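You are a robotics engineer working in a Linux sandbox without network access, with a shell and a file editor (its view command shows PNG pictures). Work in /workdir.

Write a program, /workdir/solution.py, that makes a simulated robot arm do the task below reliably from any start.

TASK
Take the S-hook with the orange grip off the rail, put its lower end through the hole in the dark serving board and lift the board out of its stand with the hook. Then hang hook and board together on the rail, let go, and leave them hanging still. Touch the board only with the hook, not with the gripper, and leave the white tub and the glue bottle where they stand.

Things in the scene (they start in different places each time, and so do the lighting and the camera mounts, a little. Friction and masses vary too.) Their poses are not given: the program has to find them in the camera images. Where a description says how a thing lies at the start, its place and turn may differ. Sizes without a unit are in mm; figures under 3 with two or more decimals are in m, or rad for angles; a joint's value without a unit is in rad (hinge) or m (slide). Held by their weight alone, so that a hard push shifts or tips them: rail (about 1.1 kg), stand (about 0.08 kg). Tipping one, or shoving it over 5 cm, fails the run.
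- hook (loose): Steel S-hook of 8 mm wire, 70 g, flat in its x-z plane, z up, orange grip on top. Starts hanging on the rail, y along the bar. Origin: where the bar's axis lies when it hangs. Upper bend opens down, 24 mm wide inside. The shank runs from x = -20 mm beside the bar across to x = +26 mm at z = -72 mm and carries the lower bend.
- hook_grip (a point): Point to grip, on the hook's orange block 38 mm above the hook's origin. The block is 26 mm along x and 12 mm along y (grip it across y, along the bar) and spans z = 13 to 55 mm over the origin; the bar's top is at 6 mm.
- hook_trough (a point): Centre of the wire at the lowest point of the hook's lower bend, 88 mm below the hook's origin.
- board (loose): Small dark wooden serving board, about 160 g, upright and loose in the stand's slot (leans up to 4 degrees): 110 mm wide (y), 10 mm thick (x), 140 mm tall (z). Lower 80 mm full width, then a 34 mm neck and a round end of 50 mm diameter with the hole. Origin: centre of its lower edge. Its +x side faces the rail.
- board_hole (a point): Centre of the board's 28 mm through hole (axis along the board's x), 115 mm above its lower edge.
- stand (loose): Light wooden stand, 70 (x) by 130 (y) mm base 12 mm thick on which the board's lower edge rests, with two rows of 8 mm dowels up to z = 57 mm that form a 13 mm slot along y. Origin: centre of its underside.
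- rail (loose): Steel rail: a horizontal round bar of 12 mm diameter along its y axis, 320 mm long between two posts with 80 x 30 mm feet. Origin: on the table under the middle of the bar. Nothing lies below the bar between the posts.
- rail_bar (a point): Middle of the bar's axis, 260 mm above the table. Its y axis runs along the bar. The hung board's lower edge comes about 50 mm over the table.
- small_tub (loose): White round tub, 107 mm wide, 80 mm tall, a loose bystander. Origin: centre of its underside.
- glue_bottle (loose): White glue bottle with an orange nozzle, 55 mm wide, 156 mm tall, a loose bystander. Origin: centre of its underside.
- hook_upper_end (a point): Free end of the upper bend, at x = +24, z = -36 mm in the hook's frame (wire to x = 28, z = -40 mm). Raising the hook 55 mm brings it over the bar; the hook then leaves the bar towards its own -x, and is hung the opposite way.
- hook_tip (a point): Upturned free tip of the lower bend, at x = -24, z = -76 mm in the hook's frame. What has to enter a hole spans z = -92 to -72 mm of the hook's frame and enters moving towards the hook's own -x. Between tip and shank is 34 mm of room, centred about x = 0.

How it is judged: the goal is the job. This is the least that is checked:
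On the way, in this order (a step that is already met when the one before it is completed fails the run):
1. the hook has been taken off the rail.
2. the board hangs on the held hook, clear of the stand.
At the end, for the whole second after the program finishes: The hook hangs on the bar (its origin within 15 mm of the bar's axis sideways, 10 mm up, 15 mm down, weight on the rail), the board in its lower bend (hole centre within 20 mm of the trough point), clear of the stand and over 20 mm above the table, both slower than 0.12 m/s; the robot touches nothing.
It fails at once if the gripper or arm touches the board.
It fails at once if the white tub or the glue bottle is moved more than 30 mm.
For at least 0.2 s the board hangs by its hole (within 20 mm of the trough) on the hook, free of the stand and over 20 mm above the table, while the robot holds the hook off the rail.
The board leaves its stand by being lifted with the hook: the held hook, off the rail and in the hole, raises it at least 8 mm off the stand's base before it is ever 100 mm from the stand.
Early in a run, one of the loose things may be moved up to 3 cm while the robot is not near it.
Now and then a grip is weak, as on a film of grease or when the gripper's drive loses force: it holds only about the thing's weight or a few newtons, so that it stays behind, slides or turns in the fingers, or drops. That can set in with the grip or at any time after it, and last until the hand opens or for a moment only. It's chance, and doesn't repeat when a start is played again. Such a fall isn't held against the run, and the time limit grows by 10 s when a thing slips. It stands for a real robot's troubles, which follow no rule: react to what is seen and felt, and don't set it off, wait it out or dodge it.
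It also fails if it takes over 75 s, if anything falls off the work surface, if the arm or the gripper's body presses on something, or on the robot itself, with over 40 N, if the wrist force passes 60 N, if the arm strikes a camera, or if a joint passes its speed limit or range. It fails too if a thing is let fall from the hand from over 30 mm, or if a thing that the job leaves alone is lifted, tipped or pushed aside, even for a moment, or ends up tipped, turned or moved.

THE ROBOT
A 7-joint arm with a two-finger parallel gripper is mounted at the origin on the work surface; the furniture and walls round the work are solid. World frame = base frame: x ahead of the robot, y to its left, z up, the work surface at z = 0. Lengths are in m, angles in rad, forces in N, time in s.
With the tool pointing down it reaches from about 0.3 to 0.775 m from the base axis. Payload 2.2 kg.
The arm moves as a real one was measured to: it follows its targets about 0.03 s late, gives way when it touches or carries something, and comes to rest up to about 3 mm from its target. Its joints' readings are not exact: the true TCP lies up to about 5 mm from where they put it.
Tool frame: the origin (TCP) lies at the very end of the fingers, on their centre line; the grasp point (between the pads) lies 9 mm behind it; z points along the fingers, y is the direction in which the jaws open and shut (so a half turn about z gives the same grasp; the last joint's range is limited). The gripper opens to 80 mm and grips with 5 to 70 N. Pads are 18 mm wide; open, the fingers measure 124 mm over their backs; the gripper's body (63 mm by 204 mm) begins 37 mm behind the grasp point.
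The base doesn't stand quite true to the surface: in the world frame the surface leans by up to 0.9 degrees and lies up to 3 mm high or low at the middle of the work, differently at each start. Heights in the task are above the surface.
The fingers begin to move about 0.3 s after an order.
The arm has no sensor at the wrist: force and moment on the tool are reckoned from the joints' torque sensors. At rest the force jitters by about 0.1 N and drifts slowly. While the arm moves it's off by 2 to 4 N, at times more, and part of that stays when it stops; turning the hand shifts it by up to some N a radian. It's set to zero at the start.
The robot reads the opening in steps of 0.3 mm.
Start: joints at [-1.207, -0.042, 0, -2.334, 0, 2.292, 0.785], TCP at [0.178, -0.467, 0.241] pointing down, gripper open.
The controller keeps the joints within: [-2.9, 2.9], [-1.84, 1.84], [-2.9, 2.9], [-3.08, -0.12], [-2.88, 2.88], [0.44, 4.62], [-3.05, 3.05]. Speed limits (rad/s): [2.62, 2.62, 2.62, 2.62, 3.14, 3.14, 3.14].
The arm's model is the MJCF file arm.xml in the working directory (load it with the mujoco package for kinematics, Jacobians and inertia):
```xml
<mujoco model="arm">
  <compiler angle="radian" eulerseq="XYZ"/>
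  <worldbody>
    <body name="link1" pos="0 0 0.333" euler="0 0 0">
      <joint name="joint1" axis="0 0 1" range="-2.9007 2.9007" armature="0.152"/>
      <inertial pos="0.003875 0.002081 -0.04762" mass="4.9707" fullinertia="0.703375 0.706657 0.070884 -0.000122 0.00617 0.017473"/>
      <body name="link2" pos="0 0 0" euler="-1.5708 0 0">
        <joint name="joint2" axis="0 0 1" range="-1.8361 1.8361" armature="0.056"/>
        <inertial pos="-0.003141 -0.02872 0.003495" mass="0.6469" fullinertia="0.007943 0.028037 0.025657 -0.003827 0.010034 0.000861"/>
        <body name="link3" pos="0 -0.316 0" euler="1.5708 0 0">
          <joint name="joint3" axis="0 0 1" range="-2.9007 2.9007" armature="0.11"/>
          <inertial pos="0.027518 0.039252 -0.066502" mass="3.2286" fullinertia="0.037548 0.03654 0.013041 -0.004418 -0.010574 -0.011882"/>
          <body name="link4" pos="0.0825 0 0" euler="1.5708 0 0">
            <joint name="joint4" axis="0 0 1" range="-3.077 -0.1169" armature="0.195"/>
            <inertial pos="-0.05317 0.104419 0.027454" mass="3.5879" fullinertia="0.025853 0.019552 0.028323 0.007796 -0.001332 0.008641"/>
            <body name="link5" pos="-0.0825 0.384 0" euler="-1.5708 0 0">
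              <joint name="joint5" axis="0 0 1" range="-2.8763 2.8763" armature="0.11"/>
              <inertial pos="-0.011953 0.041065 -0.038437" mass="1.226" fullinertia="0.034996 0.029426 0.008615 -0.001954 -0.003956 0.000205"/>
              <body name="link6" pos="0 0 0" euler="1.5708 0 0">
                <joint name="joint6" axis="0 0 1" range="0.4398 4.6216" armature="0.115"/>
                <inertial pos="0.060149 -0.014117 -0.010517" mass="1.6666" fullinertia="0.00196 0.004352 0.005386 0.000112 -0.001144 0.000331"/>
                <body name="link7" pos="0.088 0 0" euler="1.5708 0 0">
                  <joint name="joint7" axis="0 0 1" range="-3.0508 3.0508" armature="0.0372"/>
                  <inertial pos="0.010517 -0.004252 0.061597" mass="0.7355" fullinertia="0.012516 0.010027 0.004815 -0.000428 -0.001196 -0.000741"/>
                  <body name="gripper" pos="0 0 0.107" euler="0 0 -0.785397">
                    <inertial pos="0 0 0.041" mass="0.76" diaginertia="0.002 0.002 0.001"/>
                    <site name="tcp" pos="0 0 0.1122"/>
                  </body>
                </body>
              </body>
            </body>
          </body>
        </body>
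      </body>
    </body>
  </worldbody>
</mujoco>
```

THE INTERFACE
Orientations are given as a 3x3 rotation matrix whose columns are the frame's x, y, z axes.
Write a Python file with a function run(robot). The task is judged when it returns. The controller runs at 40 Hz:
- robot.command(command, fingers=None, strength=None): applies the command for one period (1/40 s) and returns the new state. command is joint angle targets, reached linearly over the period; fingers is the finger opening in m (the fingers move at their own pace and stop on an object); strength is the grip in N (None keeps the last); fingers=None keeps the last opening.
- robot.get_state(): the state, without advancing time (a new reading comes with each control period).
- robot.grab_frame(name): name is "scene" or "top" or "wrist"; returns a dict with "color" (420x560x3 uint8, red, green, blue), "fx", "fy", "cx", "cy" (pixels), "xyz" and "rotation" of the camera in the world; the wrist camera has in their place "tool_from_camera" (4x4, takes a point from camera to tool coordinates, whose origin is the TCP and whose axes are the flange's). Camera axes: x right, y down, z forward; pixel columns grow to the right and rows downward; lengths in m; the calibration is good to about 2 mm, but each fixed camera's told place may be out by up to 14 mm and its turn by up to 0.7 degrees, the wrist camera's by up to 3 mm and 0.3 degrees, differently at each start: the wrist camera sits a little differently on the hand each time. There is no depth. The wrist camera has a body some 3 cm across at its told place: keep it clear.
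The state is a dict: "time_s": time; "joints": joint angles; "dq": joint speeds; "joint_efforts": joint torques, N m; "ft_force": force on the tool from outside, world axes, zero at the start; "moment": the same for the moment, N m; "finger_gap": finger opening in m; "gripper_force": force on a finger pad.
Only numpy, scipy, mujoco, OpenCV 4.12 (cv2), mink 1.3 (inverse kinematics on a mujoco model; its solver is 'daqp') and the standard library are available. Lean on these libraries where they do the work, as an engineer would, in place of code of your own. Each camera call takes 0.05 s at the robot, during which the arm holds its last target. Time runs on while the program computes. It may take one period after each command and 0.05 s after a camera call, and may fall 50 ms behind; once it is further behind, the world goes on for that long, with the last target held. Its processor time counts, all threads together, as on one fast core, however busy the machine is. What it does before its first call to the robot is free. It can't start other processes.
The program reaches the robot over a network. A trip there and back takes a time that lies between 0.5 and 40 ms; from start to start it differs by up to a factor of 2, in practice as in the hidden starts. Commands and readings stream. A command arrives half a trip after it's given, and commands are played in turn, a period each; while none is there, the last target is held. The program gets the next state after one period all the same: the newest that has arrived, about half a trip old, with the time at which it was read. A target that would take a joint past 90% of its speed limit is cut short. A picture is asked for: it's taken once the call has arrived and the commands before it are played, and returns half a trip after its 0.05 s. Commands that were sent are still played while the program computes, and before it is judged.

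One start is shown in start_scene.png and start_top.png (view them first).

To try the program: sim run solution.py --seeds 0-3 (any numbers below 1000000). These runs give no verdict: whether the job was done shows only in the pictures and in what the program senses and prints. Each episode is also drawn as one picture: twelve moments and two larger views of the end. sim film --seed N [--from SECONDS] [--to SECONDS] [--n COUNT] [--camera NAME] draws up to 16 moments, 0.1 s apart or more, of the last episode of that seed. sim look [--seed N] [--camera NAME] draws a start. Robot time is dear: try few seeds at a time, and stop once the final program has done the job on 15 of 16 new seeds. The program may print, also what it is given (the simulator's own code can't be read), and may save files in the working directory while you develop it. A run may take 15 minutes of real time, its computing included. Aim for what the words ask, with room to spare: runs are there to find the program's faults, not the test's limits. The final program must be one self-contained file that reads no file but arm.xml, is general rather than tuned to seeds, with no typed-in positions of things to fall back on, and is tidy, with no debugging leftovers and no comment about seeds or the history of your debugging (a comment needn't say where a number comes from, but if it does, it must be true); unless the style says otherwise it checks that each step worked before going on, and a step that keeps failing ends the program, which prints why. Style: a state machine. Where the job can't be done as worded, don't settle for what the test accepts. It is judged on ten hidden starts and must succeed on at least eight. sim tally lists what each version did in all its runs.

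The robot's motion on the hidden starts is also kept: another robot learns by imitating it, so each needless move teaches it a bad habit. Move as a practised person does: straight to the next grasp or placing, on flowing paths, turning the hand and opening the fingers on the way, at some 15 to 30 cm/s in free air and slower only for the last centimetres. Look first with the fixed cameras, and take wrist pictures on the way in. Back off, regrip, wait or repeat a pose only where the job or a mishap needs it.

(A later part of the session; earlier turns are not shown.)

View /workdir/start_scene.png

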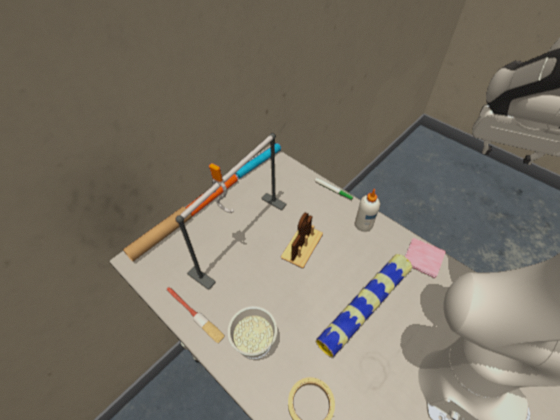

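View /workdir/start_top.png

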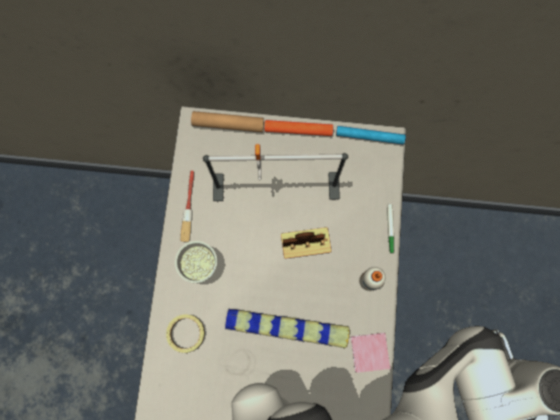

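```bash
cd /workdir && wc -l solution.py && sed -n 1,420p solution.py
```

```bash
cd /workdir && sed -n 420,820p solution.py
```

```bash
cd /workdir && sed -n 820,1400p solution.py
```

```bash
cd /workdir && cat dev/plan.py; cat dev/rec.py; cat dev/t7.py; cat dev/frames.py; ls data dev; sim tally
```

```text
998 solution.py
"""Take the S-hook off the rail, lift the serving board with it and hang both on the rail.

The fixed cameras give rough places. The wrist camera then measures the hook, the bar and
the board by fitting their outlines to its picture. A state machine (Job) does the work.
"""
import itertools
from collections import Counter, deque, namedtuple

import cv2
import mink
import mujoco
import numpy as np
from scipy.ndimage import white_tophat
from scipy.spatial.transform import Rotation

MM = 1e-3
DEG = np.pi / 180
PERIOD = 1 / 40


# ---------------------------------------------------------------- poses

def pose(position=(0, 0, 0), rotvec=(0, 0, 0)):
    T = np.eye(4)
    T[:3, :3] = Rotation.from_rotvec(rotvec).as_matrix()
    T[:3, 3] = position
    return T


def offset(x=0, y=0, z=0, pitch=0):
    """A pose from millimetres and a turn about y in degrees."""
    return pose(np.array([x, y, z]) * MM, (0, pitch * DEG, 0))


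inv = np.linalg.inv


def apply(T, points):
    return np.asarray(points) @ T[:3, :3].T + T[:3, 3]


def rotvec_of(R):
    return Rotation.from_matrix(R[:3, :3]).as_rotvec()


def turned(T, rotvec):
    """T turned about its own origin, by a rotation vector in world axes."""
    return pose(T[:3, 3], rotvec) @ pose(-T[:3, 3]) @ T


def distance(A, B):
    return np.linalg.norm(A[:3, 3] - B[:3, 3])


def upright(T):
    """The pose with the same place and heading as T, and its z axis vertical."""
    return pose(T[:3, 3], (0, 0, np.arctan2(-T[0, 1], T[1, 1])))


def unit(v):
    return v / np.maximum(np.linalg.norm(v, axis=-1, keepdims=True), 1e-12)


def spread(T, mm, degrees):
    """Covariance of pose T from the standard deviations along and about its own axes."""
    axes = np.kron(np.eye(2), T[:3, :3]) * np.r_[np.multiply(mm, MM), np.multiply(degrees, DEG)]
    return axes @ axes.T


# ---------------------------------------------------------------- shapes

# A part is the convex hull of its points, grown by its radius.
Part = namedtuple("Part", "points radius material")


def part(points, radius, material):
    return Part(np.array(points, float) * MM, radius * MM, material)


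def box(low, high, radius, material):
    corners = itertools.product(*zip(np.add(low, radius), np.subtract(high, radius)))
    return part(list(corners), radius, material)


def placed(parts, T):
    return [p._replace(points=apply(T, p.points)) for p in parts]


# The middle line of the hook's wire, from its upper end to its tip (x, z in mm).
WIRE_XZ = [(24, -36), (16, -20), (16, -6), (14, 2), (8, 8), (-8, 8), (-14, 2), (-16, -6),
           (-16, -19), (-10, -31), (15, -59.5), (22, -72), (18.5, -81.5), (8, -87), (0, -88),
           (-18.5, -83), (-24, -76)]
WIRE = [part([(a[0], 0, a[1]), (b[0], 0, b[1])], 4, "steel") for a, b in zip(WIRE_XZ, WIRE_XZ[1:])]
BLOCK = [box((-13, -6, 13), (13, 6, 55), 4, "orange")]
HOOK = BLOCK + WIRE
BAR = [part([(0, -75, 0), (0, 75, 0)], 6, "steel")]
LONG_BAR = [part([(0, y, 0), (0, y + 100, 0)], 6, "steel") for y in range(-250, 250, 100)]
POSTS = [p for y in (-160, 160) for p in (part([(0, y, -250), (0, y, -12)], 6, "steel"),
                                          box((-40, y - 15, -260), (40, y + 15, -254), 1, "steel"))]
GRIPPER_BODY = box((-31.5, -102, -110), (31.5, 102, -46), 0, "hand")
# The board's frame has its origin at the centre of the hole.
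BOARD = [box((-5, -55, -115), (5, 55, -35), 2.5, "wood"),
         box((-5, -17, -40), (5, 17, -15), 0.5, "wood"),
         part([(x, 24.5 * np.cos(a), 24.5 * np.sin(a))
               for x in (-4.5, 4.5) for a in np.arange(24) * 15 * DEG], 0.5, "wood")]

BAR_HEIGHT = 260 * MM
BAR_RADIUS = 6 * MM
POST_SPACING = 320 * MM
STAND_SIZE = (130 * MM, 70 * MM)
STAND_HEIGHT = 12 * MM
HOLE_HEIGHT = STAND_HEIGHT + 115 * MM
BLOCK_WIDTH = 12 * MM
TROUGH = offset(z=-88)
GRASP = pose((0, 0, 29 * MM), (np.pi, 0, 0))    # the tool in the hook's frame


def fingers(gap):
    """The two fingers in the tool's frame; the second is on the wrist camera's side."""
    return [part([(x * wide, side * (gap / MM / 2 + y * thick), z)
                  for x in (-1, 1) for y in (0, 1)
                  for wide, thick, z in ((9, 15, 0), (9.5, 20, -18), (11, 28, -46))], 0.5, "hand")
            for side in (-1, 1)]


# ---------------------------------------------------------------- pictures

def sample(image, uv):
    rows = uv.reshape(-1, uv.shape[-2], 2).astype(np.float32)
    values = cv2.remap(image, rows, None, cv2.INTER_LINEAR, borderMode=cv2.BORDER_REPLICATE)
    return values.reshape(uv.shape[:-1] + image.shape[2:])


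class View:
    """A picture and the pose of the camera that took it."""

    def __init__(self, frame, T):
        self.rgb = frame["color"].astype(np.float32)
        self.eye, self.axes = T[:3, 3], T[:3, :3]
        self.focal = np.array([frame["fx"], frame["fy"]])
        self.centre = np.array([frame["cx"], frame["cy"]])
        r, g, _ = np.log(self.rgb[::8, ::8] + 4).reshape(-1, 3).T
        self.table_redness, self.table_green = np.median(r - g), np.percentile(g, 75)

    def project(self, points):
        p = (points - self.eye) @ self.axes
        return p[..., :2] / np.maximum(p[..., 2:], 0.01) * self.focal + self.centre

    def at(self, image, points):
        return sample(image, self.project(points))

    def inside(self, uv):
        return np.all((uv > 4) & (uv < np.array(self.rgb.shape[1::-1]) - 5), axis=-1)

    def tint(self, rgb, material):
        """A colour measure, little changed by shade, that is higher by about 1 or more on the
        material than on what lies around it."""
        r, g, b = np.moveaxis(rgb, -1, 0) + 4
        if material == "orange":
            return (r - b) / (r + 10) / 0.25
        if material == "wood":
            brown = np.clip((np.log(r / g) - self.table_redness) / 0.15, 0, 1)
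            return brown * (0.5 + self.table_green - np.log(g))
        return np.log(b / r) / 0.08


def orangeness(rgb):
    """0 to 1: near 1 for the hook's grip, low for the paler stand, 0 for reds and yellows."""
    r, g, b = np.moveaxis(rgb, -1, 0)
    hue, saturation = (g - b) / np.maximum(r - b, 1), (r - b) / (r + 10)
    return ((hue > 0.28) & (hue < 0.62)) * np.clip((saturation - 0.5) / 0.3, 0, 1)


# ---------------------------------------------------------------- rough places (fixed cameras)

CELL = 3 * MM
# Points of the work surface within the arm's reach.
SURFACE = np.stack(np.meshgrid(np.arange(0.25, 0.85, CELL), np.arange(-0.4, 0.4, CELL), [0.0],
                               indexing="ij"), axis=-1)[:, :, 0]


def find_rail(view):
    """Pose of the bar's middle: between two thin dark uprights a bar's length apart."""
    brightness = np.log(view.rgb + 4).mean(axis=2)
    thin_dark = cv2.morphologyEx(brightness, cv2.MORPH_BLACKHAT, np.ones((19, 19), np.uint8))
    thin_dark = np.sqrt(np.minimum(thin_dark, 1))
    post = [(0, 0, z) for z in np.linspace(0.02, BAR_HEIGHT - 0.01, 12)]
    foot = [(x, 0, 0.005) for x in (-0.036, -0.028, 0.028, 0.036)]
    score = np.mean([view.at(thin_dark, SURFACE + point) for point in post + foot], axis=0)
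    peaks = (score == cv2.dilate(score, np.ones((7, 7), np.uint8))) & (score > 0.5)
    posts, scores = SURFACE[peaks], score[peaks]
    span = posts[None] - posts[:, None]
    fits = (span[..., 1] > abs(span[..., 0])) & (abs(np.linalg.norm(span, axis=2) - POST_SPACING) < 0.025)
    if not fits.any():
        return None
    a, b = np.unravel_index(np.argmax(fits * np.minimum.outer(scores, scores)), fits.shape)
    return pose((posts[a] + posts[b]) / 2 + (0, 0, BAR_HEIGHT),
                (0, 0, np.arctan2(-span[a, b, 0], span[a, b, 1])))


def find_hook(views, rails):
    """Poses of the bar's middle and of the hook: where the cameras see a spot of orange just above the bar."""
    along = np.arange(-0.14, 0.14, 2 * MM)
    above_bar = np.outer(along, (0, 1, 0)) + (0, 0, 38 * MM)
    seen = []
    for view, rail in zip(views, rails):
        if rail is not None:
            orange = view.at(cv2.GaussianBlur(orangeness(view.rgb), (0, 0), 2), apply(rail, above_bar))
            seen.append((rail, white_tophat(orange, 23)))
    seen = sorted((item for item in seen if item[1].max() > 0.1), key=lambda item: -item[1].max())
    if not seen:
        return None, None
    # A camera that disagrees with the clearer one is left out.
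    rails, orange = zip(*(item for item in seen if distance(item[0], seen[0][0]) < 0.06))
    middle = upright(np.mean(rails, axis=0))
    return middle, middle @ pose((0, along[sum(orange).argmax()], 0))


def find_board(top, rail):
    """Pose of the standing board: on a wood-coloured patch of the stand's size, dark in part."""
    points = SURFACE + (0, 0, STAND_HEIGHT)
    rgb = top.at(top.rgb, points)
    colour = np.log(rgb + 4)
    warmth, brightness = colour[..., 0] - colour[..., 2], colour.mean(axis=2)
    table = np.median(warmth[brightness > np.percentile(brightness, 60)])
    mask = ((warmth > table + 0.2) & (orangeness(rgb) < 0.6)).astype(np.uint8)
    mask = cv2.morphologyEx(mask, cv2.MORPH_CLOSE, np.ones((3, 3), np.uint8))
    if rail is not None:
        behind_bar = cv2.dilate(top.at(cover(top, placed(LONG_BAR, rail)), points), np.ones((7, 7), np.uint8))
        mask |= behind_bar & cv2.morphologyEx(mask, cv2.MORPH_CLOSE, np.ones((11, 11), np.uint8))
    best, best_misfit = None, 0.04
    for contour in cv2.findContours(mask, cv2.RETR_EXTERNAL, cv2.CHAIN_APPROX_NONE)[0]:
        (column, row), (length, width), angle = cv2.minAreaRect(contour)
        if length < width:
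            length, width, angle = width, length, angle + 90
        misfit = np.linalg.norm(np.array([length, width]) * CELL - STAND_SIZE)
        if misfit < best_misfit:
            patch = brightness[cv2.drawContours(np.zeros_like(mask), [contour], 0, 1, -1) > 0]
            if np.percentile(patch, 75) - np.percentile(patch, 8) > 0.4:
                best_misfit = misfit
                best = pose(SURFACE[0, 0] + (row * CELL, column * CELL, HOLE_HEIGHT),
                            (0, 0, ((90 - angle) % 180 - 90) * DEG))
    return best


# ---------------------------------------------------------------- outline fitting (wrist camera)

# matched: the share of the outline that lies on edges, for each material and for "level", the
# stretches that run mostly along the thing's y axis and so fix its x, its z and its pitch.
Fit = namedtuple("Fit", "pose matched")


def trace(view, parts, mask):
    """Points on each part's outline, their outward normals and materials. Paints the parts in mask."""
    points, normals, materials = [], [], []
    for p in parts:
        hull = p.points[cv2.convexHull(view.project(p.points).astype(np.float32), returnPoints=False)[:, 0]]
        after, before = np.r_[1:len(hull), 0], np.arange(len(hull)) - 1
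        ray = unit(hull - view.eye)
        side = unit(np.cross(ray[after], ray))
        corner = unit(np.cross(side - side[before], ray))
        rim = np.stack([hull + p.radius * corner, hull + p.radius * side, hull[after] + p.radius * side], axis=1)
        uv = view.project(rim)
        cv2.fillConvexPoly(mask, np.round(uv.reshape(-1, 2)).astype(np.int32), 1)
        count = np.minimum(np.round(np.linalg.norm(uv[:, 2] - uv[:, 1], axis=1) / 5), 25).astype(int)
        edge = np.repeat(np.arange(len(hull)), count)
        share = (np.arange(len(edge)) - (np.cumsum(count) - count)[edge] + 0.5) / count[edge]
        at, normal = hull[edge] + share[:, None] * (hull[after] - hull)[edge], side[edge]
        if p.radius > 3 * MM:
            at = np.r_[at, hull, hull, hull]
            normal = np.r_[normal, corner, unit(corner + side), unit(corner + side[before])]
        points.append(at + p.radius * normal)
        normals.append(normal)
        materials += [p.material] * len(at)
    return np.concatenate(points), np.concatenate(normals), np.array(materials)


def cover(view, parts):
    """Mask of what the parts hide."""
    mask = np.zeros(view.rgb.shape[:2], np.uint8)
    trace(view, parts, mask)
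    return mask


def outline(view, parts, T, hidden):
    """The visible outline of the parts together, at pose T."""
    mask = hidden.copy()
    points, normals, materials = trace(view, placed(parts, T), mask)
    uv = view.project(points)
    outward = unit(view.project(points + MM * normals) - uv)
    beside = uv + 3 * outward
    # Seen from above, the block lies in front of the steel.
    covered = np.where(materials == "orange", sample(hidden, beside), sample(mask, beside))
    keep = view.inside(uv) & (covered == 0)
    return points[keep], normals[keep], materials[keep]


def find_edges(view, uv, outward, materials, reach):
    """How far outward from each pixel the material's edge lies, and whether one was found."""
    steps = np.arange(-reach - 4, reach + 5)
    line = uv[:, None] + steps[:, None] * outward[:, None]
    across = outward[:, None, ::-1] * (1, -1)
    rgb = sum(sample(view.rgb, line + k * across) for k in (-1, 0, 1)) / 3
    tints = np.zeros(rgb.shape[:2])
    for material in set(materials):
        tints[materials == material] = view.tint(rgb[materials == material], material)
    drop = (tints[:, :-8] + tints[:, 1:-7] - tints[:, 7:-1] - tints[:, 8:]) / 2
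    slope = np.linalg.norm(rgb[:, 4:-2] - rgb[:, 2:-4], axis=2)
    left, mid, right = slope[:, :-2], slope[:, 1:-1], slope[:, 2:]
    peak = (mid >= left) & (mid >= right) & (mid > 4)
    score = peak * np.sqrt(mid) * np.clip(drop - 0.3, 0, 1) * (1 - 0.5 * (steps[4:-4] / reach) ** 2)
    best = np.arange(len(uv)), score.argmax(axis=1)
    fraction = 0.5 * (left - right)[best] / np.minimum((left - 2 * mid + right)[best], -1e-6)
    return steps[4 + best[1]] + np.clip(fraction, -0.5, 0.5), score[best] > 0


def fit(view, parts, prior, cov, hidden, start=None, reaches=(12, 7, 4, 3)):
    """The pose at which the parts' outline lies on the picture's edges, given a Gaussian prior."""
    T = prior if start is None else start
    information = inv(cov)
    for reach in reaches:
        points, normals, materials = outline(view, parts, T, hidden)
        if len(points) < 5:
            return Fit(prior, Counter())
        uv = view.project(points)
        outward = (view.project(points + MM * normals) - uv) / MM
        gap, found = find_edges(view, uv, unit(outward), materials, reach)
        J = np.c_[normals, np.cross(points - T[:3, 3], normals)] * np.linalg.norm(outward, axis=1)[:, None]
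        from_prior = np.r_[T[:3, 3] - prior[:3, 3], rotvec_of(T @ inv(prior))]
        step = np.zeros(6)
        for tolerance in reach * np.array([1, 0.4, 0.2, 0.2]):
            weight = 0.5 * found / (1 + ((gap - J @ step) / tolerance) ** 2)
            A = J.T @ (weight[:, None] * J) + information
            step = np.linalg.solve(A, J.T @ (weight * gap) - information @ from_prior)
        T = pose(step[:3]) @ turned(T, step[3:])
    good = found & (abs(gap - J @ step) < 1.3)
    matched = Counter({m: good[materials == m].sum() / max((materials == m).sum(), 30) for m in set(materials)})
    level = abs(normals @ T[:3, 1]) < 0.7
    matched["level"] = good[level].sum() / max(level.sum(), 6)
    return Fit(T, matched)


def search(view, parts, T, hidden):
    """T shifted horizontally, by up to about 6 cm, to where the parts (of one material) stand out best."""
    material = parts[0].material
    for radius, spacing in ((60 * MM, 4 * MM), (12 * MM, 2 * MM)):
        points, normals, _ = outline(view, parts, T, np.zeros_like(hidden))
        if len(points) < 5:
            break
        some = slice(None, None, len(points) // 40 + 1)
        steps = np.arange(-radius, radius + MM, spacing)
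        shifts = np.array([(x, y, 0) for x in steps for y in steps if np.hypot(x, y) <= radius])
        points, normals = points[some] + shifts[:, None], normals[some]
        inner, outer = (view.at(view.rgb, points + k * MM * normals) for k in (-3.5, 3.5))
        score = np.clip(view.tint(inner, material) - view.tint(outer, material), -1, 1)
        score *= orangeness(inner) if material == "orange" else inner[..., 1] < outer[..., 1] + 10
        score *= view.at(hidden, points) == 0
        T = pose(shifts[score.sum(axis=1).argmax()]) @ T
    return T


# ---------------------------------------------------------------- motion

FAST, CARRY, NEAR, FINE = 0.30, 0.22, 0.10, 0.06    # speeds, m/s
ACCELERATION = 1.0    # m/s^2, before smoothing
CORNERING = 0.4    # m/s^2
SMOOTHING = 15    # periods: about one cycle of the arm's own wobble
GRIP_FORCE = 45    # N
TURN_RADIUS = 0.25    # a turn counts as the path of a point this far from its axis


def rounded(nodes, speeds):
    """Points and speed limits along a polygon whose corners are rounded up to the shorter side's middle."""
    sides = np.diff(nodes, axis=0)
    lengths, directions = np.linalg.norm(sides, axis=1), unit(sides)
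    cuts = np.r_[0, np.minimum(lengths[:-1], lengths[1:]) / 2, 0]
    u = np.linspace(0, 1, 60, endpoint=False)[:, None]
    path, limit = [], []
    for k, direction in enumerate(directions):
        begin, end = nodes[k] + cuts[k] * direction, nodes[k + 1] - cuts[k + 1] * direction
        path.append(begin + u * (end - begin))
        limit.append(np.full(len(u), speeds[k]))
        if k + 1 < len(sides):
            onward = nodes[k + 1] + cuts[k + 1] * directions[k + 1]
            path.append((1 - u) ** 2 * end + 2 * u * (1 - u) * nodes[k + 1] + u ** 2 * onward)
            limit.append(np.linspace(speeds[k], speeds[k + 1], len(u)))
    return np.vstack(path + [nodes[-1]]), np.concatenate(limit + [speeds[-1:]])


def timed(path, limit):
    """The path's points, one a period, from rest to rest within its speed limits."""
    travelled = np.r_[0, np.cumsum(np.linalg.norm(np.diff(path, axis=0), axis=1))]
    s = np.linspace(0, max(travelled[-1], 1e-6), int(travelled[-1] / MM) + 5)
    path = np.transpose([np.interp(s, travelled, column) for column in path.T])
    bend = np.linalg.norm(np.gradient(np.gradient(path, s, axis=0), s, axis=0), axis=1)
    limit = np.minimum(np.interp(s, travelled, limit), np.sqrt(CORNERING / (bend + 1e-6)))
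    # Slow stretches are lengthened, so that they stay slow after smoothing.
    limit = np.where(abs(s[:, None] - s) <= 0.35 * SMOOTHING * PERIOD * limit, limit, np.inf).min(axis=1)
    limit[[0, -1]] = 0
    gain = 2 * ACCELERATION * s
    squared = np.minimum(np.minimum.accumulate(limit ** 2 - gain) + gain,
                         np.minimum.accumulate((limit ** 2 + gain)[::-1])[::-1] - gain)
    speed = np.sqrt(np.maximum(squared, 1e-10))
    times = np.r_[0, np.cumsum(2 * np.diff(s) / (speed[1:] + speed[:-1]))]
    ticks = np.arange(2 - SMOOTHING, times[-1] / PERIOD + SMOOTHING) * PERIOD
    progress = np.convolve(np.interp(ticks, times, s), np.ones(SMOOTHING) / SMOOTHING, "valid")
    return np.transpose([np.interp(progress, s, column) for column in path.T])


def as_vectors(start, poses):
    """Each pose as its shift and its turn from start, in which straight moves are straight lines."""
    return np.array([np.r_[(T - start)[:3, 3], TURN_RADIUS * rotvec_of(T @ inv(start))] for T in poses])


def as_poses(start, vectors):
    return [pose(x[:3]) @ turned(start, x[3:] / TURN_RADIUS) for x in vectors]


def between(A, B):
    return as_poses(A, as_vectors(A, [B]) / 2)[0]
```

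```text
    return as_poses(A, as_vectors(A, [B]) / 2)[0]


def trajectory(start, legs, swing_period=0):
    """Poses, one a period, from start along legs of (end pose, speed).

    With a swing_period, half of all but the vertical motion comes half a swing late, so that a
    hanging load is not set swinging.
    """
    ends, speeds = zip(*legs)
    samples = timed(*rounded(as_vectors(start, (start, *ends)), speeds))
    late = round(swing_period / 2 / PERIOD)
    first, second = (np.pad(samples, (pad, (0, 0)), "edge") for pad in ((0, late), (late, 0)))
    return as_poses(start, first + (second - first) * (0.5, 0.5, 0, 0.5, 0.5, 0.5))


class Arm:
    """Moves the tool along poses, and trims out the small lag that friction and load leave."""

    def __init__(self, robot):
        self.robot = robot
        model = mujoco.MjModel.from_xml_path("arm.xml")
        self.state = robot.get_state()
        self.planned = mink.Configuration(model, self.state["joints"])
        self.measured = mink.Configuration(model)
        self.tool_task = mink.FrameTask("tcp", "site", position_cost=1.0, orientation_cost=0.5)
        # Keeping joints 3 and 5 near their start lets the elbow help when the wrist is stretched out.
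        self.elbow_task = mink.PostureTask(model, cost=[0, 0, 0.005, 0, 0.01, 0, 0])
        self.elbow_task.set_target(self.planned.q)
        self.limits = [mink.ConfigurationLimit(model, min_distance_from_limits=0.05)]
        self.recent = deque([self.planned.q] * 3, maxlen=3)
        self.trim = np.zeros(model.nq)
        self.target = self.previous = self.tool()
        self.opening = self.state["finger_gap"]

    def tool(self):
        self.measured.update(self.state["joints"])
        return self.measured.get_transform_frame_to_world("tcp", "site").as_matrix()

    def step(self, target):
        self.previous, self.target = self.target, target
        self.tool_task.set_target(mink.SE3.from_matrix(target))
        for _ in range(2):
            change = mink.solve_ik(self.planned, [self.tool_task, self.elbow_task], 1.0, "daqp",
                                   damping=1e-5, limits=self.limits)
            self.planned.integrate_inplace(change, 1.0)
        self.recent.append(self.planned.q)
        self.state = self.robot.command(self.planned.q + self.trim, self.opening, GRIP_FORCE)
        if distance(self.previous, target) < NEAR * PERIOD:
            lag = self.recent[0] - self.state["joints"]
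            self.trim = np.clip(self.trim + 2.5 * PERIOD * lag, -0.008, 0.008)

    def wait(self, seconds):
        for _ in range(round(seconds / PERIOD)):
            self.step(self.target)

    def wait_for(self, condition, seconds):
        for _ in range(round(seconds / PERIOD)):
            if condition(self.state):
                return True
            self.step(self.target)
        return False

    def brake(self):
        """Come to rest smoothly in the middle of a move."""
        shift, turn = (self.target - self.previous)[:3, 3], rotvec_of(self.target @ inv(self.previous))
        for share in (0.8, 0.6, 0.4, 0.2, 0.1, 0):
            self.step(pose(share * shift) @ turned(self.target, share * turn))

    def wrist_view(self):
        """A wrist picture and the tool's pose when it was taken."""
        frame = self.robot.grab_frame("wrist")
        self.state = self.robot.get_state()
        tool = self.tool()
        return View(frame, tool @ frame["tool_from_camera"]), tool

    def fixed_view(self, name):
        frame = self.robot.grab_frame(name)
        T = pose(frame["xyz"])
        T[:3, :3] = frame["rotation"]
        return View(frame, T)


# ---------------------------------------------------------------- the hook's ways

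# The hook's origin, in the bar's frame, on its way off the bar. It keeps the bar midway between
# the free end and the slanting shank, which leave about 1 mm on either side.
CHANNEL = [offset(x, 0, z) for x, z in
           [(0, 0), (0, 17), (-3, 25), (-9, 34), (-15.5, 44), (-22, 49.5), (-32, 53.5), (-44, 56)]]
BEFORE_NARROWS = 3    # index in CHANNEL
WIRE_POINTS = np.concatenate([np.linspace(*p.points, 12) for p in placed(WIRE, inv(TROUGH))])
IN_FRONT = 44    # mm from the hole to the trough, before the tip enters
HANGS_BELOW = 10    # mm from the trough to the centre of the hole of a hanging board
TIP_DOWN = -5    # degrees of pitch that lay the upturned tip flatter for threading
MOST_LEAN = 48    # degrees
BAR_MARGIN = 9 * MM


class Mishap(Exception):
    """A step did not work. Its arguments are the reason and the state that deals with it, if any."""


def height_in_hole(x, pitch):
    """The trough's height over the hole's centre, x in front of it (mm), that leaves the wire most room."""
    heights = np.arange(-12, 10, 0.5)
    wire = apply(offset(x, pitch=pitch), WIRE_POINTS) / MM
    z = wire[:, 2] + heights[:, None]
    outside = np.stack(np.broadcast_arrays(abs(wire[:, 0]) - 5, np.where(z > 0, abs(z - 19.5) - 5.5, z + 14)))
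    return heights[np.linalg.norm(np.maximum(outside, 0), axis=0).min(axis=1).argmax()]


def hanging_place(middle, bar, board):
    """The place on the bar nearest to `bar` where the hung board has room between posts and stand."""
    start = (inv(middle) @ bar)[1, 3] / MM
    along = np.arange(-96, 97)
    dowels = apply(inv(middle) @ board, np.array([(x, y, 0) for x in (-10, 10) for y in range(-46, 47, 4)]) * MM) / MM
    to_dowels = np.hypot(np.maximum(abs(dowels[:, 0]) - 8, 0), np.maximum(abs(dowels[:, 1] - along[:, None]) - 55, 0))
    room = np.minimum(to_dowels.min(axis=1) - 4, 154 - 55 - abs(along))
    best = along[np.argmax(np.minimum(room, 20) - 0.01 * abs(along - start))]
    return pose((best - start) * MM * middle[:3, 1]) @ bar


class Ways:
    """Poses of the held hook to the hole, through it and up, with the hand on the robot's side of the bar.

    Where the stand is near the bar or under it, the hook leans away from the bar, no more than is
    needed, and reaches in beneath it.
    """

    def __init__(self, bar, board, grip):
        self.bar, self.hole, self.grip = bar, upright(board), grip
        self.parts = HOOK + placed(fingers(BLOCK_WIDTH) + [GRIPPER_BODY], inv(grip))
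        self.away = -self.hole[:3, :3].T @ bar[:3, 0]
        # A leaning board's hole is not above the slot, from which it must be drawn.
        self.to_slot = apply(inv(self.hole) @ board, (0, 0, -93 * MM)) / MM * (1, 1, 0)

        evasion = self.least(np.arange(0, 1.7, 0.1), lambda e: self.clear_along(self.lifting(e)))
        self.slanted = evasion > 0
        just_lifted, *self.lift = self.lifting(evasion)
        way, lean = [just_lifted], 25 * evasion
        for step in (lambda a: self.leaning((0, 0, 5), a), lambda a: self.in_hole(4, 4, a),
                     lambda a: self.in_hole(10, 10, a), lambda a: self.in_hole(20, 22, a),
                     lambda a: self.in_hole(IN_FRONT, 28, a)):
            lean = self.least(np.arange(lean, MOST_LEAN, 2), lambda a: self.clear(step(a)))
            way.insert(0, step(lean))
        self.viewpoint, entry = self.least(self.entries(way[0], lean), lambda e: self.clear_along(e + way[:1]))
        self.threading = [entry] + way

    @staticmethod
    def least(values, good):
        for value in values:
            if good(value):
                return value
        raise Mishap("the bar leaves the hand no way to the board", None)

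    def clear(self, hook):
        for p in placed(self.parts, inv(self.bar) @ hook):
            section = p.points[:, ::2]
            # Each part is drawn out towards the robot, so that the bar's far side counts as blocked.
            hull = cv2.convexHull((np.r_[section, section - (0.5, 0)] / MM).astype(np.float32))
            if -cv2.pointPolygonTest(hull, (0, 0), True) * MM < p.radius + BAR_RADIUS + BAR_MARGIN:
                return False
        return True

    def clear_along(self, hooks):
        tools = [hook @ inv(self.grip) for hook in hooks]
        path, _ = rounded(as_vectors(tools[0], tools), np.ones(len(tools) - 1))
        return all(self.clear(tool @ self.grip) for tool in as_poses(tools[0], path[::15]))

    def roll_and_pitch(self, lean, pitch=TIP_DOWN):
        return pose(rotvec=(-lean * self.away[1] * DEG, 0, 0)), pitch + lean * self.away[0]

    def leaning(self, trough, lean, pitch=TIP_DOWN):
        """The hook with its trough at that offset from the hole (mm), leaning that many degrees."""
        roll, pitch = self.roll_and_pitch(lean, pitch)
        return self.hole @ offset(*trough) @ roll @ offset(pitch=pitch) @ inv(TROUGH)

    def in_hole(self, x, height_for_x, lean):
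        roll, pitch = self.roll_and_pitch(lean)
        return self.hole @ roll @ offset(x, 0, height_in_hole(height_for_x, pitch), pitch) @ inv(TROUGH)

    def entries(self, in_front, lean):
        """Ways down from above the board's top: in front of the hole, or else past the side of the round end."""
        for more in np.arange(lean, 18, 2):
            yield [self.leaning((IN_FRONT, 0, z), more) for z in (45, 25)]
        hook_side = np.sign((inv(self.hole) @ self.bar)[1, 3])
        side = np.copysign(50, self.away[1] + 0.25 * hook_side)
        beside = pose(side * MM * self.hole[:3, 1]) @ in_front
        for more, back in itertools.product((0, 5), range(0, 100, 6)):
            yield [self.leaning(np.array((IN_FRONT, side, 52)) + back * self.away, lean + more), beside]

    def lifting(self, evasion):
        """Up out of the slot; with evasion, also away from the bar, as far as the slot lets the board tilt."""
        lean, pull = 25 * evasion, min(evasion, 1) * self.away
        up = [np.array((0, 0, HANGS_BELOW + z)) for z in (10, 22, 40, 92)]
        return [self.leaning(up[0] + 3 * pull, lean),
                self.leaning(up[1] + 9 * pull + self.to_slot, lean, 0),
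                self.leaning(up[2] + 22 * pull + self.to_slot, lean, 0),
                self.leaning(up[3] + 75 * evasion * self.away + self.to_slot, 0.4 * lean, 0)]

    def to_viewpoint(self, hook):
        """From that pose to the viewpoint: straight, or bowed out to keep off the bar."""
        if self.clear_along([hook, self.viewpoint]):
            return [self.viewpoint]
        halfway = between(hook @ inv(self.grip), self.viewpoint @ inv(self.grip)) @ self.grip
        bows = ([pose(-out * self.bar[:3, 0]) @ halfway, self.viewpoint] for out in np.arange(0.02, 0.17, 0.02))
        return self.least(bows, lambda way: self.clear_along([hook] + way))


# ---------------------------------------------------------------- the job

OPEN = 46 * MM
MAX_TRIES = 5
MAX_PUSH = 22    # N
BOARD_SWING = 0.65    # s, period of the board as a pendulum


class Job:
    """Each state is a method that returns the next state, or raises Mishap.

    survey > approach > sight_hook > grasp > unhook > sight_board > thread > carry > hang > release
    > confirm. After a slip: recover > put_back > hang > release > sight_hook, and on from there.
    """

    def __init__(self, robot):
        self.arm = Arm(robot)
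        self.middle = self.hook = self.bar = self.board = None    # bar: its axis where the hook hangs
        self.grip = self.first_grip = None    # the hook in the tool's frame, now and as it was taken
        self.ways = None
        self.route = []    # the hook's way from the bar to where it is going
        self.loaded = False    # the board is out of the stand, on the hook
        self.view = self.tool = self.hand = None    # of the last wrist picture

    def run(self):
        state, failures = self.survey, Counter()
        while state:
            try:
                state = state()
            except Mishap as mishap:
                reason, remedy = mishap.args
                failures[state] += 1
                print(f"{self.arm.state['time_s']:.1f} s, {state.__name__}: {reason}")
                if remedy is None or failures[state] >= MAX_TRIES:
                    print(f"Stopped, the job is not done: {reason}")
                    return
                self.arm.brake()
                state = remedy
        print(f"{self.arm.state['time_s']:.1f} s: hook and board hang still on the rail")

    # ------------------------------------------------------------ moving and feeling

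    def holding(self):
        return self.grip is not None and abs(self.arm.state["finger_gap"] - BLOCK_WIDTH) < 3 * MM

    def firm(self):
        return self.arm.state["gripper_force"] > 0.9 * GRIP_FORCE

    def feel_grip(self):
        if not self.firm():
            raise Mishap("the grip has lost its force", self.recover)

    def move(self, legs, each_period=None, swing_period=0):
        force = self.arm.state["ft_force"]
        for target in trajectory(self.arm.target, legs, swing_period):
            self.arm.step(target)
            if np.linalg.norm(self.arm.state["ft_force"] - force) > MAX_PUSH:
                raise Mishap("the hand pushes against something", self.recover)
            if self.grip is not None and not self.holding():
                raise Mishap("the hook has slid out of the fingers", self.recover)
            if each_period:
                each_period()

    def move_hook(self, legs, **options):
        self.move([(hook @ inv(self.grip), speed) for hook, speed in legs], **options)

    def rise(self):
        """The leg, if one is needed, that lifts the empty hand clear of the hook and the rail."""
        lack = self.bar[2, 3] + 75 * MM - self.arm.target[2, 3]
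        near = distance(self.arm.target, self.middle) < 0.35
        return [(pose((0, 0, lack + 15 * MM)) @ self.arm.target, CARRY)] if near and lack > 0 else []

    # ------------------------------------------------------------ seeing

    def look(self):
        self.view, self.tool = self.arm.wrist_view()
        self.hand = placed(fingers(self.arm.state["finger_gap"]), self.tool)

    def see_hanging_hook(self):
        hidden = cover(self.view, self.hand)
        cov = spread(self.bar, (20, 20, 4), (3, 8, 4))
        found = search(self.view, BLOCK, self.bar, hidden)
        found = fit(self.view, BLOCK, found, cov, hidden, reaches=(12, 6)).pose
        seen = fit(self.view, HOOK + BAR, self.bar, cov, hidden, found)
        return seen.pose if seen.matched["orange"] > 0.7 and seen.matched["steel"] > 0.3 else None

    def see_held_hook(self):
        """The hook's pose in the hand. The pads let it slide and turn only in its own plane."""
        expected = self.tool @ self.grip
        hidden = cover(self.view, self.hand[1:])    # only the finger on the camera's side hides it
        seen = fit(self.view, HOOK, expected, spread(expected, (3, 2, 5), (0.3, 5, 0.5)), hidden)

        def quality(result):
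            return result.matched["level"] + result.matched["orange"]

        for turn, slide in itertools.product((0, -8, 8, -20, 20), (8, 18, 0)):
            if quality(seen) > 1.55:
                break
            T = self.tool @ inv(GRASP) @ offset(z=38, pitch=turn) @ offset(z=-38 - slide)
            seen = max(seen, fit(self.view, HOOK, T, spread(T, (4, 2, 6), (0.5, 8, 0.8)), hidden), key=quality)
        return inv(self.tool) @ seen.pose if seen.matched["orange"] > 0.6 else None

    def follow_grip(self):
        """Brings the hook's pose in the hand up to date. Returns how far its trough has slipped."""
        grip = self.see_held_hook()
        if grip is None:
            return np.inf
        if distance(grip @ TROUGH, self.grip @ TROUGH) > 2 * MM:
            self.grip = grip
        return distance(self.grip @ TROUGH, self.first_grip @ TROUGH)

    def check_grip(self):
        """Before the hook carries the board, a doubtful grip is given up and taken anew."""
        slip = self.follow_grip()
        if slip > 4 * MM:
            raise Mishap(f"the hook has slipped {slip / MM:.0f} mm in the fingers", self.recover)

    def hidden_by_hook(self):
        hook = self.hook if self.grip is None else self.tool @ self.grip
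        return cover(self.view, self.hand + placed(HOOK, hook) + placed(LONG_BAR, self.bar))

    def see_standing_board(self, least_match):
        hidden = self.hidden_by_hook()
        found = search(self.view, BOARD, self.board, hidden)
        prior = pose((0, 0, HOLE_HEIGHT - found[2, 3])) @ upright(found)
        seen = fit(self.view, BOARD, prior, spread(prior, (20, 20, 4), (2, 2, 6)), hidden, found, (16, 10, 6, 3, 3))
        return seen.pose if seen.matched["wood"] > least_match else None

    def see_hanging_board(self, hook):
        """The board's pose if it hangs in the lower bend of a hook at that pose."""
        hidden = self.hidden_by_hook()
        prior = upright(hook @ TROUGH) @ offset(z=-HANGS_BELOW)
        cov = spread(prior, (4, 3, 4), (4, 8, 15))
        for twist in (0, 20, -20):
            seen = fit(self.view, BOARD, prior, cov, hidden, turned(prior, (0, 0, twist * DEG)), (20, 12, 6, 3, 3))
            if seen.matched["wood"] > 0.45 and distance(seen.pose, prior) < 12 * MM:
                return seen.pose
        return None

    def see_posts(self):
        """The bar's middle, from the posts and their feet."""
        hidden = self.hidden_by_hook()
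        prior = self.bar @ pose((0, (inv(self.bar) @ self.middle)[1, 3], 0))
        found = search(self.view, POSTS, prior, hidden)
        seen = fit(self.view, POSTS, prior, spread(prior, (1.5, 30, 1.5), (0.6, 1, 0.5)), hidden, found)
        return seen.pose if seen.matched["steel"] > 0.6 else None

    def see_bar(self):
        hidden = cover(self.view, self.hand + placed(HOOK, self.tool @ self.grip))
        cov = spread(self.bar, (15, 0.1, 0.5), (0.3, 0.1, 2))
        for reaches in ((10, 5, 3), (60, 25, 10, 5, 3)):
            seen = fit(self.view, BAR, self.bar, cov, hidden, reaches=reaches)
            if seen.matched["steel"] > 0.4:
                return upright(seen.pose)
        return self.bar

    # ------------------------------------------------------------ states

    def survey(self):
        top, scene = self.arm.fixed_view("top"), self.arm.fixed_view("scene")
        rails = find_rail(top), find_rail(scene)
        middle, hook = find_hook((top, scene), rails)
        if self.board is None:
            self.board = find_board(top, rails[0])
        if hook is None or self.board is None:
            raise Mishap("the fixed cameras do not find the " + ("hook on the rail" if hook is None else "board"),
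                         self.survey)
        self.middle, self.bar = middle, hook
        return self.approach

    def approach(self):
        """To a place just short of the hook, from which the wrist camera sees its side."""
        self.arm.opening = OPEN
        viewpoint = self.bar @ offset(-18, -25, 65) @ GRASP
        legs = self.rise()
        if not legs:
            climb = (viewpoint - self.arm.target)[2, 3]
            legs = [(pose((0, 0, 0.4 * climb)) @ between(self.arm.target, viewpoint), FAST)]
        self.move(legs + [(viewpoint, FAST)])
        return self.sight_hook

    def sight_hook(self):
        self.look()
        self.hook = self.see_hanging_hook()
        if self.hook is None:
            raise Mishap("the wrist camera does not find the hook on the bar",
                         self.approach if self.rise() else self.survey)
        self.bar = upright(self.hook)
        if (middle := self.see_posts()) is not None:
            self.middle = middle
        self.glance_at_board()
        return self.grasp
```

```text
        return self.grasp

    def glance_at_board(self):
        """Takes the board's pose from a picture made for something else, if it shows the board well."""
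        if (board := self.see_standing_board(least_match=0.8)) is not None:
            self.board = board

    def grasp(self):
        goal = self.hook @ GRASP

        def close_on_arrival():
            if distance(self.arm.target, goal) < 20 * MM:
                self.arm.opening = 0.0

        far = distance(self.arm.target, goal) > 50 * MM or abs((inv(goal) @ self.arm.target)[1, 3]) > 10 * MM
        above = [(self.hook @ offset(z=45) @ GRASP, CARRY)] if far else []
        self.move(above + [(goal, NEAR)], each_period=close_on_arrival)
        self.arm.wait_for(lambda state: self.firm(), 1.2)
        self.arm.wait(0.05)
        self.look()
        self.grip = inv(self.tool) @ self.hook
        if not self.holding() or not self.firm():
            raise Mishap("the fingers do not hold the block firmly", self.release)
        grip = self.see_held_hook()
        if grip is None or distance(grip @ GRASP, np.eye(4)) > 7 * MM:
            raise Mishap("the block does not lie well between the pads", self.release)
        self.grip = self.first_grip = grip
        self.bar = upright(self.tool @ grip)
        self.bar = self.see_bar()
        self.glance_at_board()
        return self.unhook

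    def unhook(self):
        self.ways = Ways(self.bar, self.board, self.grip)
        self.route = [self.bar @ T for T in CHANNEL]
        self.route += self.ways.to_viewpoint(self.route[-1])
        speeds = itertools.chain([FINE] * 5 + [NEAR] * 2, itertools.repeat(CARRY))
        checked = False

        def watch():
            nonlocal checked
            self.feel_grip()
            if not checked and (self.arm.target @ self.grip)[2, 3] > self.route[BEFORE_NARROWS][2, 3]:
                checked = True
                self.look()
                self.check_grip()

        self.move_hook(list(zip(self.route[1:], speeds)), each_period=watch)
        return self.sight_board

    def sight_board(self):
        self.look()
        self.check_grip()
        board = self.see_standing_board(least_match=0.6)
        if board is None:
            raise Mishap("the wrist camera does not find the board", self.recover)
        self.board, self.ways = board, Ways(self.bar, board, self.grip)
        if distance(self.ways.viewpoint @ TROUGH, self.route[-1] @ TROUGH) > 30 * MM:
            way = self.ways.to_viewpoint(self.route[-1])
            self.route += way
            self.move_hook([(T, CARRY) for T in way], each_period=self.feel_grip)
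            return self.sight_board
        return self.thread

    def thread(self):
        """Down in front of the hole, through it and up, until the board is just off the stand's base."""
        way = self.ways.threading
        legs = [(T, CARRY) for T in way[:2]] + [(T, FINE) for T in way[2:]]
        if distance(self.ways.viewpoint @ TROUGH, self.route[-1] @ TROUGH) > 12 * MM:
            legs.insert(0, (self.ways.viewpoint, NEAR))
        self.route += [T for T, _ in legs]
        self.move_hook(legs, each_period=self.feel_grip)
        self.look()
        self.check_grip()
        if self.see_hanging_board(self.tool @ self.grip) is None:
            raise Mishap("the board is not on the hook", self.recover)
        return self.carry

    def carry(self):
        """Up out of the slot, then over to the bar."""
        self.bar = hanging_place(self.middle, self.bar, self.board)

        def watch():
            """The board can be set down again as long as it is well down between the dowels."""
            height = (inv(self.ways.hole) @ self.arm.target @ self.grip @ TROUGH)[2, 3]
            self.loaded |= height > (HANGS_BELOW + 30) * MM
            if not self.loaded:
                self.feel_grip()

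        lift = [] if self.loaded else list(zip(self.ways.lift[1:], (NEAR, CARRY)))
        self.route += [T for T, _ in lift]
        if lift and self.ways.slanted:
            self.move_hook([(T, NEAR) for T in self.ways.lift], each_period=watch)
            lift = []
        self.move_hook(lift + [(self.bar @ CHANNEL[-1], CARRY)], each_period=watch, swing_period=BOARD_SWING)
        return self.hang

    def hang(self):
        self.look()
        self.follow_grip()
        if self.loaded and self.see_hanging_board(self.tool @ self.grip) is None:
            raise Mishap("the board is no longer on the hook", self.hang)
        # Where the hook sat is known better than a picture from here tells, unless the rail has moved.
        bar = self.see_bar()
        if distance(bar, self.bar) > 3.5 * MM:
            self.bar = bar
        self.route = [self.bar @ T for T in CHANNEL]
        self.move_hook([(T, FINE) for T in self.route[::-1]])
        self.look()
        grip = self.see_held_hook()
        if grip is not None and distance(self.tool @ grip, self.see_bar()) > 20 * MM:
            raise Mishap("the bar is not in the hook's upper bend", self.recover)
        return self.release

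    def release(self):
        self.grip = None
        self.arm.opening = OPEN
        if not self.arm.wait_for(lambda state: state["finger_gap"] > (0.6 if self.loaded else 0.9) * OPEN, 1.5):
            raise Mishap("the fingers do not open", self.release)
        if not self.loaded:
            return self.sight_hook
        if legs := self.rise():
            self.move(legs)
        return self.confirm

    def confirm(self):
        before = None
        for _ in range(25):
            self.look()
            self.hook = self.see_hanging_hook()
            if self.hook is None:
                raise Mishap("the hook does not hang on the bar", None)
            board = self.see_hanging_board(self.hook)
            if board is None:
                raise Mishap("the board does not hang on the hook", None)
            lower_edge = self.view.project(apply(board, BOARD[0].points))
            if before is not None and abs(lower_edge - before).max() < 5:
                return None
            before = lower_edge
            self.arm.wait(0.1)
        raise Mishap("the board keeps swinging", None)

    def recover(self):
        if not self.holding():
            return self.release
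        if self.loaded:
            return self.back_off
        return self.put_back

    def split_route(self):
        """The route's points behind the held hook and ahead of it, each nearest first."""
        here = self.arm.target @ self.grip @ TROUGH
        points = [T @ TROUGH for T in self.route]
        k = np.argmin([distance(a, here) + distance(here, b) - distance(a, b) for a, b in zip(points, points[1:])])
        return self.route[k::-1], self.route[k + 1:]

    def back_off(self):
        """With the board, back to where the hook is clear of the bar."""
        if len(self.route) > len(CHANNEL):
            return self.carry
        _, ahead = self.split_route()
        self.move_hook([(T, FINE) for T in ahead])
        return self.hang

    def put_back(self):
        """Without the board, back along the route to hang the hook up and grip it anew."""
        self.look()
        self.follow_grip()
        behind, _ = self.split_route()
        if len(behind) < len(CHANNEL):
            self.move_hook([(T, FINE) for T in behind])
            return self.release
        self.move_hook([(T, FINE if distance(T @ TROUGH, self.board) < 45 * MM else CARRY)
                        for T in behind[:1 - len(CHANNEL)]])
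        return self.hang


def run(robot):
    Job(robot).run()
```

```text
"""Offline: plan for many layouts, run the arm's IK along the way, and report clearances and joint speeds."""
import sys,time; sys.path.insert(0,'/workdir')
from solution import *
np.set_printoptions(precision=2,suppress=True,linewidth=170)
q0=np.array([-1.207,-0.042,0,-2.334,0,2.292,0.785])
class R:
    def __init__(s): s.q=[q0]
    def get_state(s): return dict(joints=s.q[-1],finger_gap=.012)
    def command(s,q,*a): s.q.append(q); return s.get_state()
D3=np.concatenate([np.linspace(*p.points,12) for p in WIRE])
def clr(w,H):
    o=[]
    for p in placed(w.parts,inv(w.bar)@H):
        o.append(-cv2.pointPolygonTest(cv2.convexHull((p.points[:,::2]/MM).astype(np.float32)),(0,0),True)-p.radius/MM-6)
    return min(o)
def ring(B,H):
    r=apply(inv(B)@H,D3)*1e3; rad=np.hypot(r[:,1],r[:,2]); s=np.c_[abs(r[:,0])-5,np.where(r[:,2]>-10,abs(rad-19.5)-5.5,14-rad)]
    return (np.linalg.norm(np.maximum(s,0),axis=1)+np.minimum(s.max(1),0)).min()-4
grip=inv(GRASP); X=float(sys.argv[1])
for dx in (-160,-60,-40,-20,0,20,35):
  for psi,hy in ((0,-80),(30,80),(-58,-80),(58,0)):
    bar=pose((X,hy*MM,.26)); B=pose((X+dx*MM,.03,.127),(0,0,psi*DEG)); t=time.time()
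    try: w=Ways(bar,B,grip); v=w.to_viewpoint(bar@CHANNEL[-1])
    except Mishap as e: print(dx,psi,e); continue
    t=time.time()-t; r=R(); a=Arm(r); a.trim=a.trim
    import solution; 
    def go(legs,**k):
        H=[]
        for T in trajectory(a.target,[(T@inv(grip),s) for T,s in legs],**k): a.step(T); a.trim*=0; H.append(a.tool()@grip); err.append(distance(a.tool(),T))
        return H
    err=[]; go([(bar@CHANNEL[-1],FAST)]); n0=len(r.q)
    H1=go([(T,CARRY) for T in v]); ot=w.viewpoint; way=w.threading; legs=[(T,CARRY) for T in way[:2]]+[(T,FINE) for T in way[2:]]
    H2=go(legs); hp=hanging_place(pose((X,0,.26)),bar,B)
    H3=go([(T,NEAR) for T in w.lift])+go([(hp@CHANNEL[-1],CARRY)],swing_period=.65) if w.slanted else go(list(zip(w.lift[1:],(NEAR,CARRY)))+[(hp@CHANNEL[-1],CARRY)],swing_period=.65)
    Q=np.array(r.q[n0:]); tilt=lambda T:np.degrees(np.arccos(T[2,2]))
    k=max(i for i,H in enumerate(H2) if (inv(B)@H@TROUGH)[0,3]>.003)
    low=min(apply(H@inv(grip),GRIPPER_BODY.points)[:,2].min() for H in H1+H2)
    print(f"{dx:4d} {psi:3d} lean {tilt(ot):2.0f} {tilt(way[1]):2.0f} {tilt(way[-1]):2.0f} via{len(v)-1} bar",*(f"{min(clr(w,H) for H in Y):3.0f}" for Y in(H1,H2,H3)),f"ring {min(ring(B,H) for H in H1):3.0f} {min(ring(B,H) for H in H2[:k]):.1f} low {low*1e3:.0f} dq {abs(np.diff(Q,axis=0)).max()*40:.2f} err {max(err)*1e3:.1f} q4 {Q[:,3].min():.2f} q6 {Q[:,5].max():.2f} q357 {abs(Q[:,[2,4,6]]).max(0)} end {Q[-1,[2,4]]} hang {hp[1,3]*1e3:.0f} T {len(Q)/40:.1f} cpu {t:.2f}")
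"""Runs solution.py with recording, tracing and (optionally, from dev/inject.txt) a provoked fault."""
import sys, pickle, os, time, importlib.util, numpy as np
def trace(S):
    np.set_printoptions(suppress=True,precision=1)
    def loc(F,T): D=S.inv(F)@T; return f"{D[:3,3]*1e3} {S.rotvec_of(D)/S.DEG}"
    last={}
    f0=S.fit
    def fit(*a,**k):
        f=f0(*a,**k); last['m']={str(k):round(float(v),2) for k,v in sorted(f.matched.items())}; last['n']=last.get('n',0)+1; return f
    S.fit=fit
    def wrap(name,ref):
        g=getattr(S.Job,name)
        def w(self,*a,**k):
            F=ref(self,*a); last['n']=0; t=time.process_time(); r=g(self,*a,**k)
            print(f"   {self.arm.state['time_s']:.2f} {name}",None if r is None else loc(F,r),last.get('m'),last['n'],f"{time.process_time()-t:.3f}"); return r
        setattr(S.Job,name,w)
    wrap('see_hanging_hook',lambda s:s.bar); wrap('see_held_hook',lambda s:s.grip); wrap('see_standing_board',lambda s:s.board)
    wrap('see_hanging_board',lambda s,h:S.upright(h@S.ON_HOOK)); wrap('see_bar',lambda s:s.bar)
    cur={}
    for name in 'survey approach sight_hook grasp unhook sight_board thread carry hang release confirm recover back_off put_back'.split():
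        def mk(g):
            def w(self):
                cur.update(name=g.__name__,t=self.arm.state['time_s']); print(f"{cur['t']:.2f} {g.__name__}"); return g(self)
            w.__name__=g.__name__; return w
        setattr(S.Job,name,mk(getattr(S.Job,name)))
    return cur
def run(robot):
    spec=importlib.util.spec_from_file_location('solution','/workdir/solution.py'); S=importlib.util.module_from_spec(spec); spec.loader.exec_module(S)
    log=[]; cur=trace(S)
    inj=open('/workdir/dev/inject.txt').read().split() if os.path.exists('/workdir/dev/inject.txt') else None
    left=[int(inj[2])] if inj else [0]
    class R:
        def command(s,q,fingers=None,strength=None):
            if left[0] and cur['name']==inj[0] and robot.get_state()['time_s']>cur['t']+float(inj[1]) or inj and 0<left[0]<int(inj[2]):
                left[0]-=1; v=float(inj[3]); fingers,strength=(v,strength) if v<1 else (fingers,v)
            st=robot.command(q,fingers,strength); log.append(('cmd',q.copy(),fingers,st)); return st
        def get_state(s):
            st=robot.get_state(); log.append(('state',st)); return st
        def grab_frame(s,n):
            f=robot.grab_frame(n); log.append(('frame',n,f)); return f
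    try: S.run(R())
    finally:
        name=f'/workdir/data/run_{int(time.time())%100000}_{os.getpid()}.pkl'
        pickle.dump(log,open(name,'wb')); print(name)
import sys; sys.path.insert(0,'dev')
from t6 import *
import types,time
rng=np.random.default_rng(0)
def fixed(p):
    log=pickle.load(open(p,'rb')); out=[]
    for e in log:
        if e[0]=='frame' and e[1]!='wrist': T=pose(e[2]['xyz']); T[:3,:3]=e[2]['rotation']; out.append(View(e[2],T))
    return out[:2]
def job(V,k):
    j=Job.__new__(Job); j.view,j.tool,g=V[k]; j.hand=placed(fingers(g),j.tool); j.grip=None; return j
E=[]
for p in sorted(glob.glob('data/old/run_*')+glob.glob('data/run_*')):
    V=views(p); F=fixed(p); j=job(V,0); mid,j.bar=find_hook(F); j.board=find_board(F[0]); H=j.hook=j.see_hanging_hook(); j.bar=upright(H); B0=j.board; B=j.see_standing_board(.8); B=B0 if B is None else B
    errs=[loc(j.bar,r)[[0,5]] if (r:=find_rail(v)) is not None else [np.nan]*2 for v in F]; E.append(np.ravel(errs))
    badh=[];badb=[];badb0=[]
    k=2 if 'old' in p else 3
    j2=job(V,k); j2.bar=upright(H); j2.grip=inv(GRASP); j2.grip=j2.see_held_hook(); j2.board=B; B2=j2.see_standing_board(.6)
    for a in np.arange(8)*np.pi/4:
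        d=pose([.05*np.cos(a),.05*np.sin(a),0]); t=(0,0,rng.uniform(-.08,.08))
        j.bar=d@turned(upright(H),t); h=j.see_hanging_hook(); badh.append(-1 if h is None else round(distance(h,H)*1e3))
        j.bar=upright(H); j.board=d@turned(upright(B),np.multiply(t,2)); b=j.see_standing_board(.8); badb0.append(-1 if b is None else round(distance(b,B2)*1e3))
        j2.board=d@turned(upright(B),np.multiply(t,2)); b=j2.see_standing_board(.6); badb.append(-1 if b is None else round(distance(b,B2)*1e3))
    print(p[-14:],E[-1],badh,badb0,badb)
print(np.nanmean(E,0),np.nanstd(E,0))
import sys,pickle,cv2,numpy as np
log=pickle.load(open(sys.argv[1],'rb'))
ims=[e[2]['color'][...,::-1] for e in log if e[0]=='frame' and e[1]=='wrist']
while len(ims)%3: ims.append(ims[0]*0)
cv2.imwrite('/workdir/pics/fr.png',np.vstack([np.hstack(ims[i:i+3]) for i in range(0,len(ims),3)]))
data:
explore.pkl
inj
old
run_16585_1642.pkl
run_16587_1643.pkl
run_16639_1693.pkl
run_16710_1736.pkl
run_16772_1755.pkl
run_17165_2014.pkl
run_17187_2015.pkl
run_17377_2159.pkl
run_17379_2160.pkl
run_17381_2158.pkl
run_17457_2259.pkl
start_0_954.pkl
start_10_1058.pkl
start_11_1061.pkl
start_12_2368.pkl
start_13_2367.pkl
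start_14_2366.pkl
start_15_2365.pkl
start_16_2400.pkl
start_17_2397.pkl
start_18_2406.pkl
start_19_2403.pkl
start_1_955.pkl
start_20_2430.pkl
start_21_2433.pkl
start_22_2439.pkl
start_23_2436.pkl
start_24_2462.pkl
start_25_2465.pkl
start_26_2481.pkl
start_27_2478.pkl
start_2_993.pkl
start_3_996.pkl
start_4_995.pkl
start_5_997.pkl
start_6_1026.pkl
start_7_1029.pkl
start_8_1032.pkl
start_9_1040.pkl

dev:
chan.py
clear.py
clear2.py
coarse.py
explore.py
explore_body.py
fit.py
frames.py
grab.py
l.txt
last.py
mont.py
mont2.py
plan.py
rec.py
replay.py
t1.py
t10.py
t2.py
t3.py
t4.py
t5.py
t6.py
t7.py
t8.py
t9.py
track.py
v1.py
v2.py
version 1, dev/grab.py: 2 runs, on seeds 0-1; peak wrist force 0 N, highest fall 0 mm, largest shift of a thing to be left alone 0 mm
version 2, dev/grab.py: 26 runs, on seeds 2-11,30-45; peak wrist force 0 N, highest fall 0 mm, largest shift of a thing to be left alone 0 mm
version 3, dev/explore.py: 1 runs, on seeds 1; peak wrist force 3 N, highest fall 0 mm, largest shift of a thing to be left alone 0 mm
version 4, dev/rec.py: 7 runs, on seeds 1,4-9; peak wrist force 4 N, highest fall 0 mm, largest shift of a thing to be left alone 0 mm
version 5, dev/rec.py: 7 runs, on seeds 10-16; peak wrist force 6 N, highest fall 125 mm, largest shift of a thing to be left alone 0 mm
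version 6, dev/rec.py: 5 runs, on seeds 2,17-20; peak wrist force 4 N, highest fall 0 mm, largest shift of a thing to be left alone 0 mm
version 7, dev/rec.py: 1 runs, on seeds 21; peak wrist force 3 N, highest fall 0 mm, largest shift of a thing to be left alone 0 mm
The program as it stands hasn't run.
```

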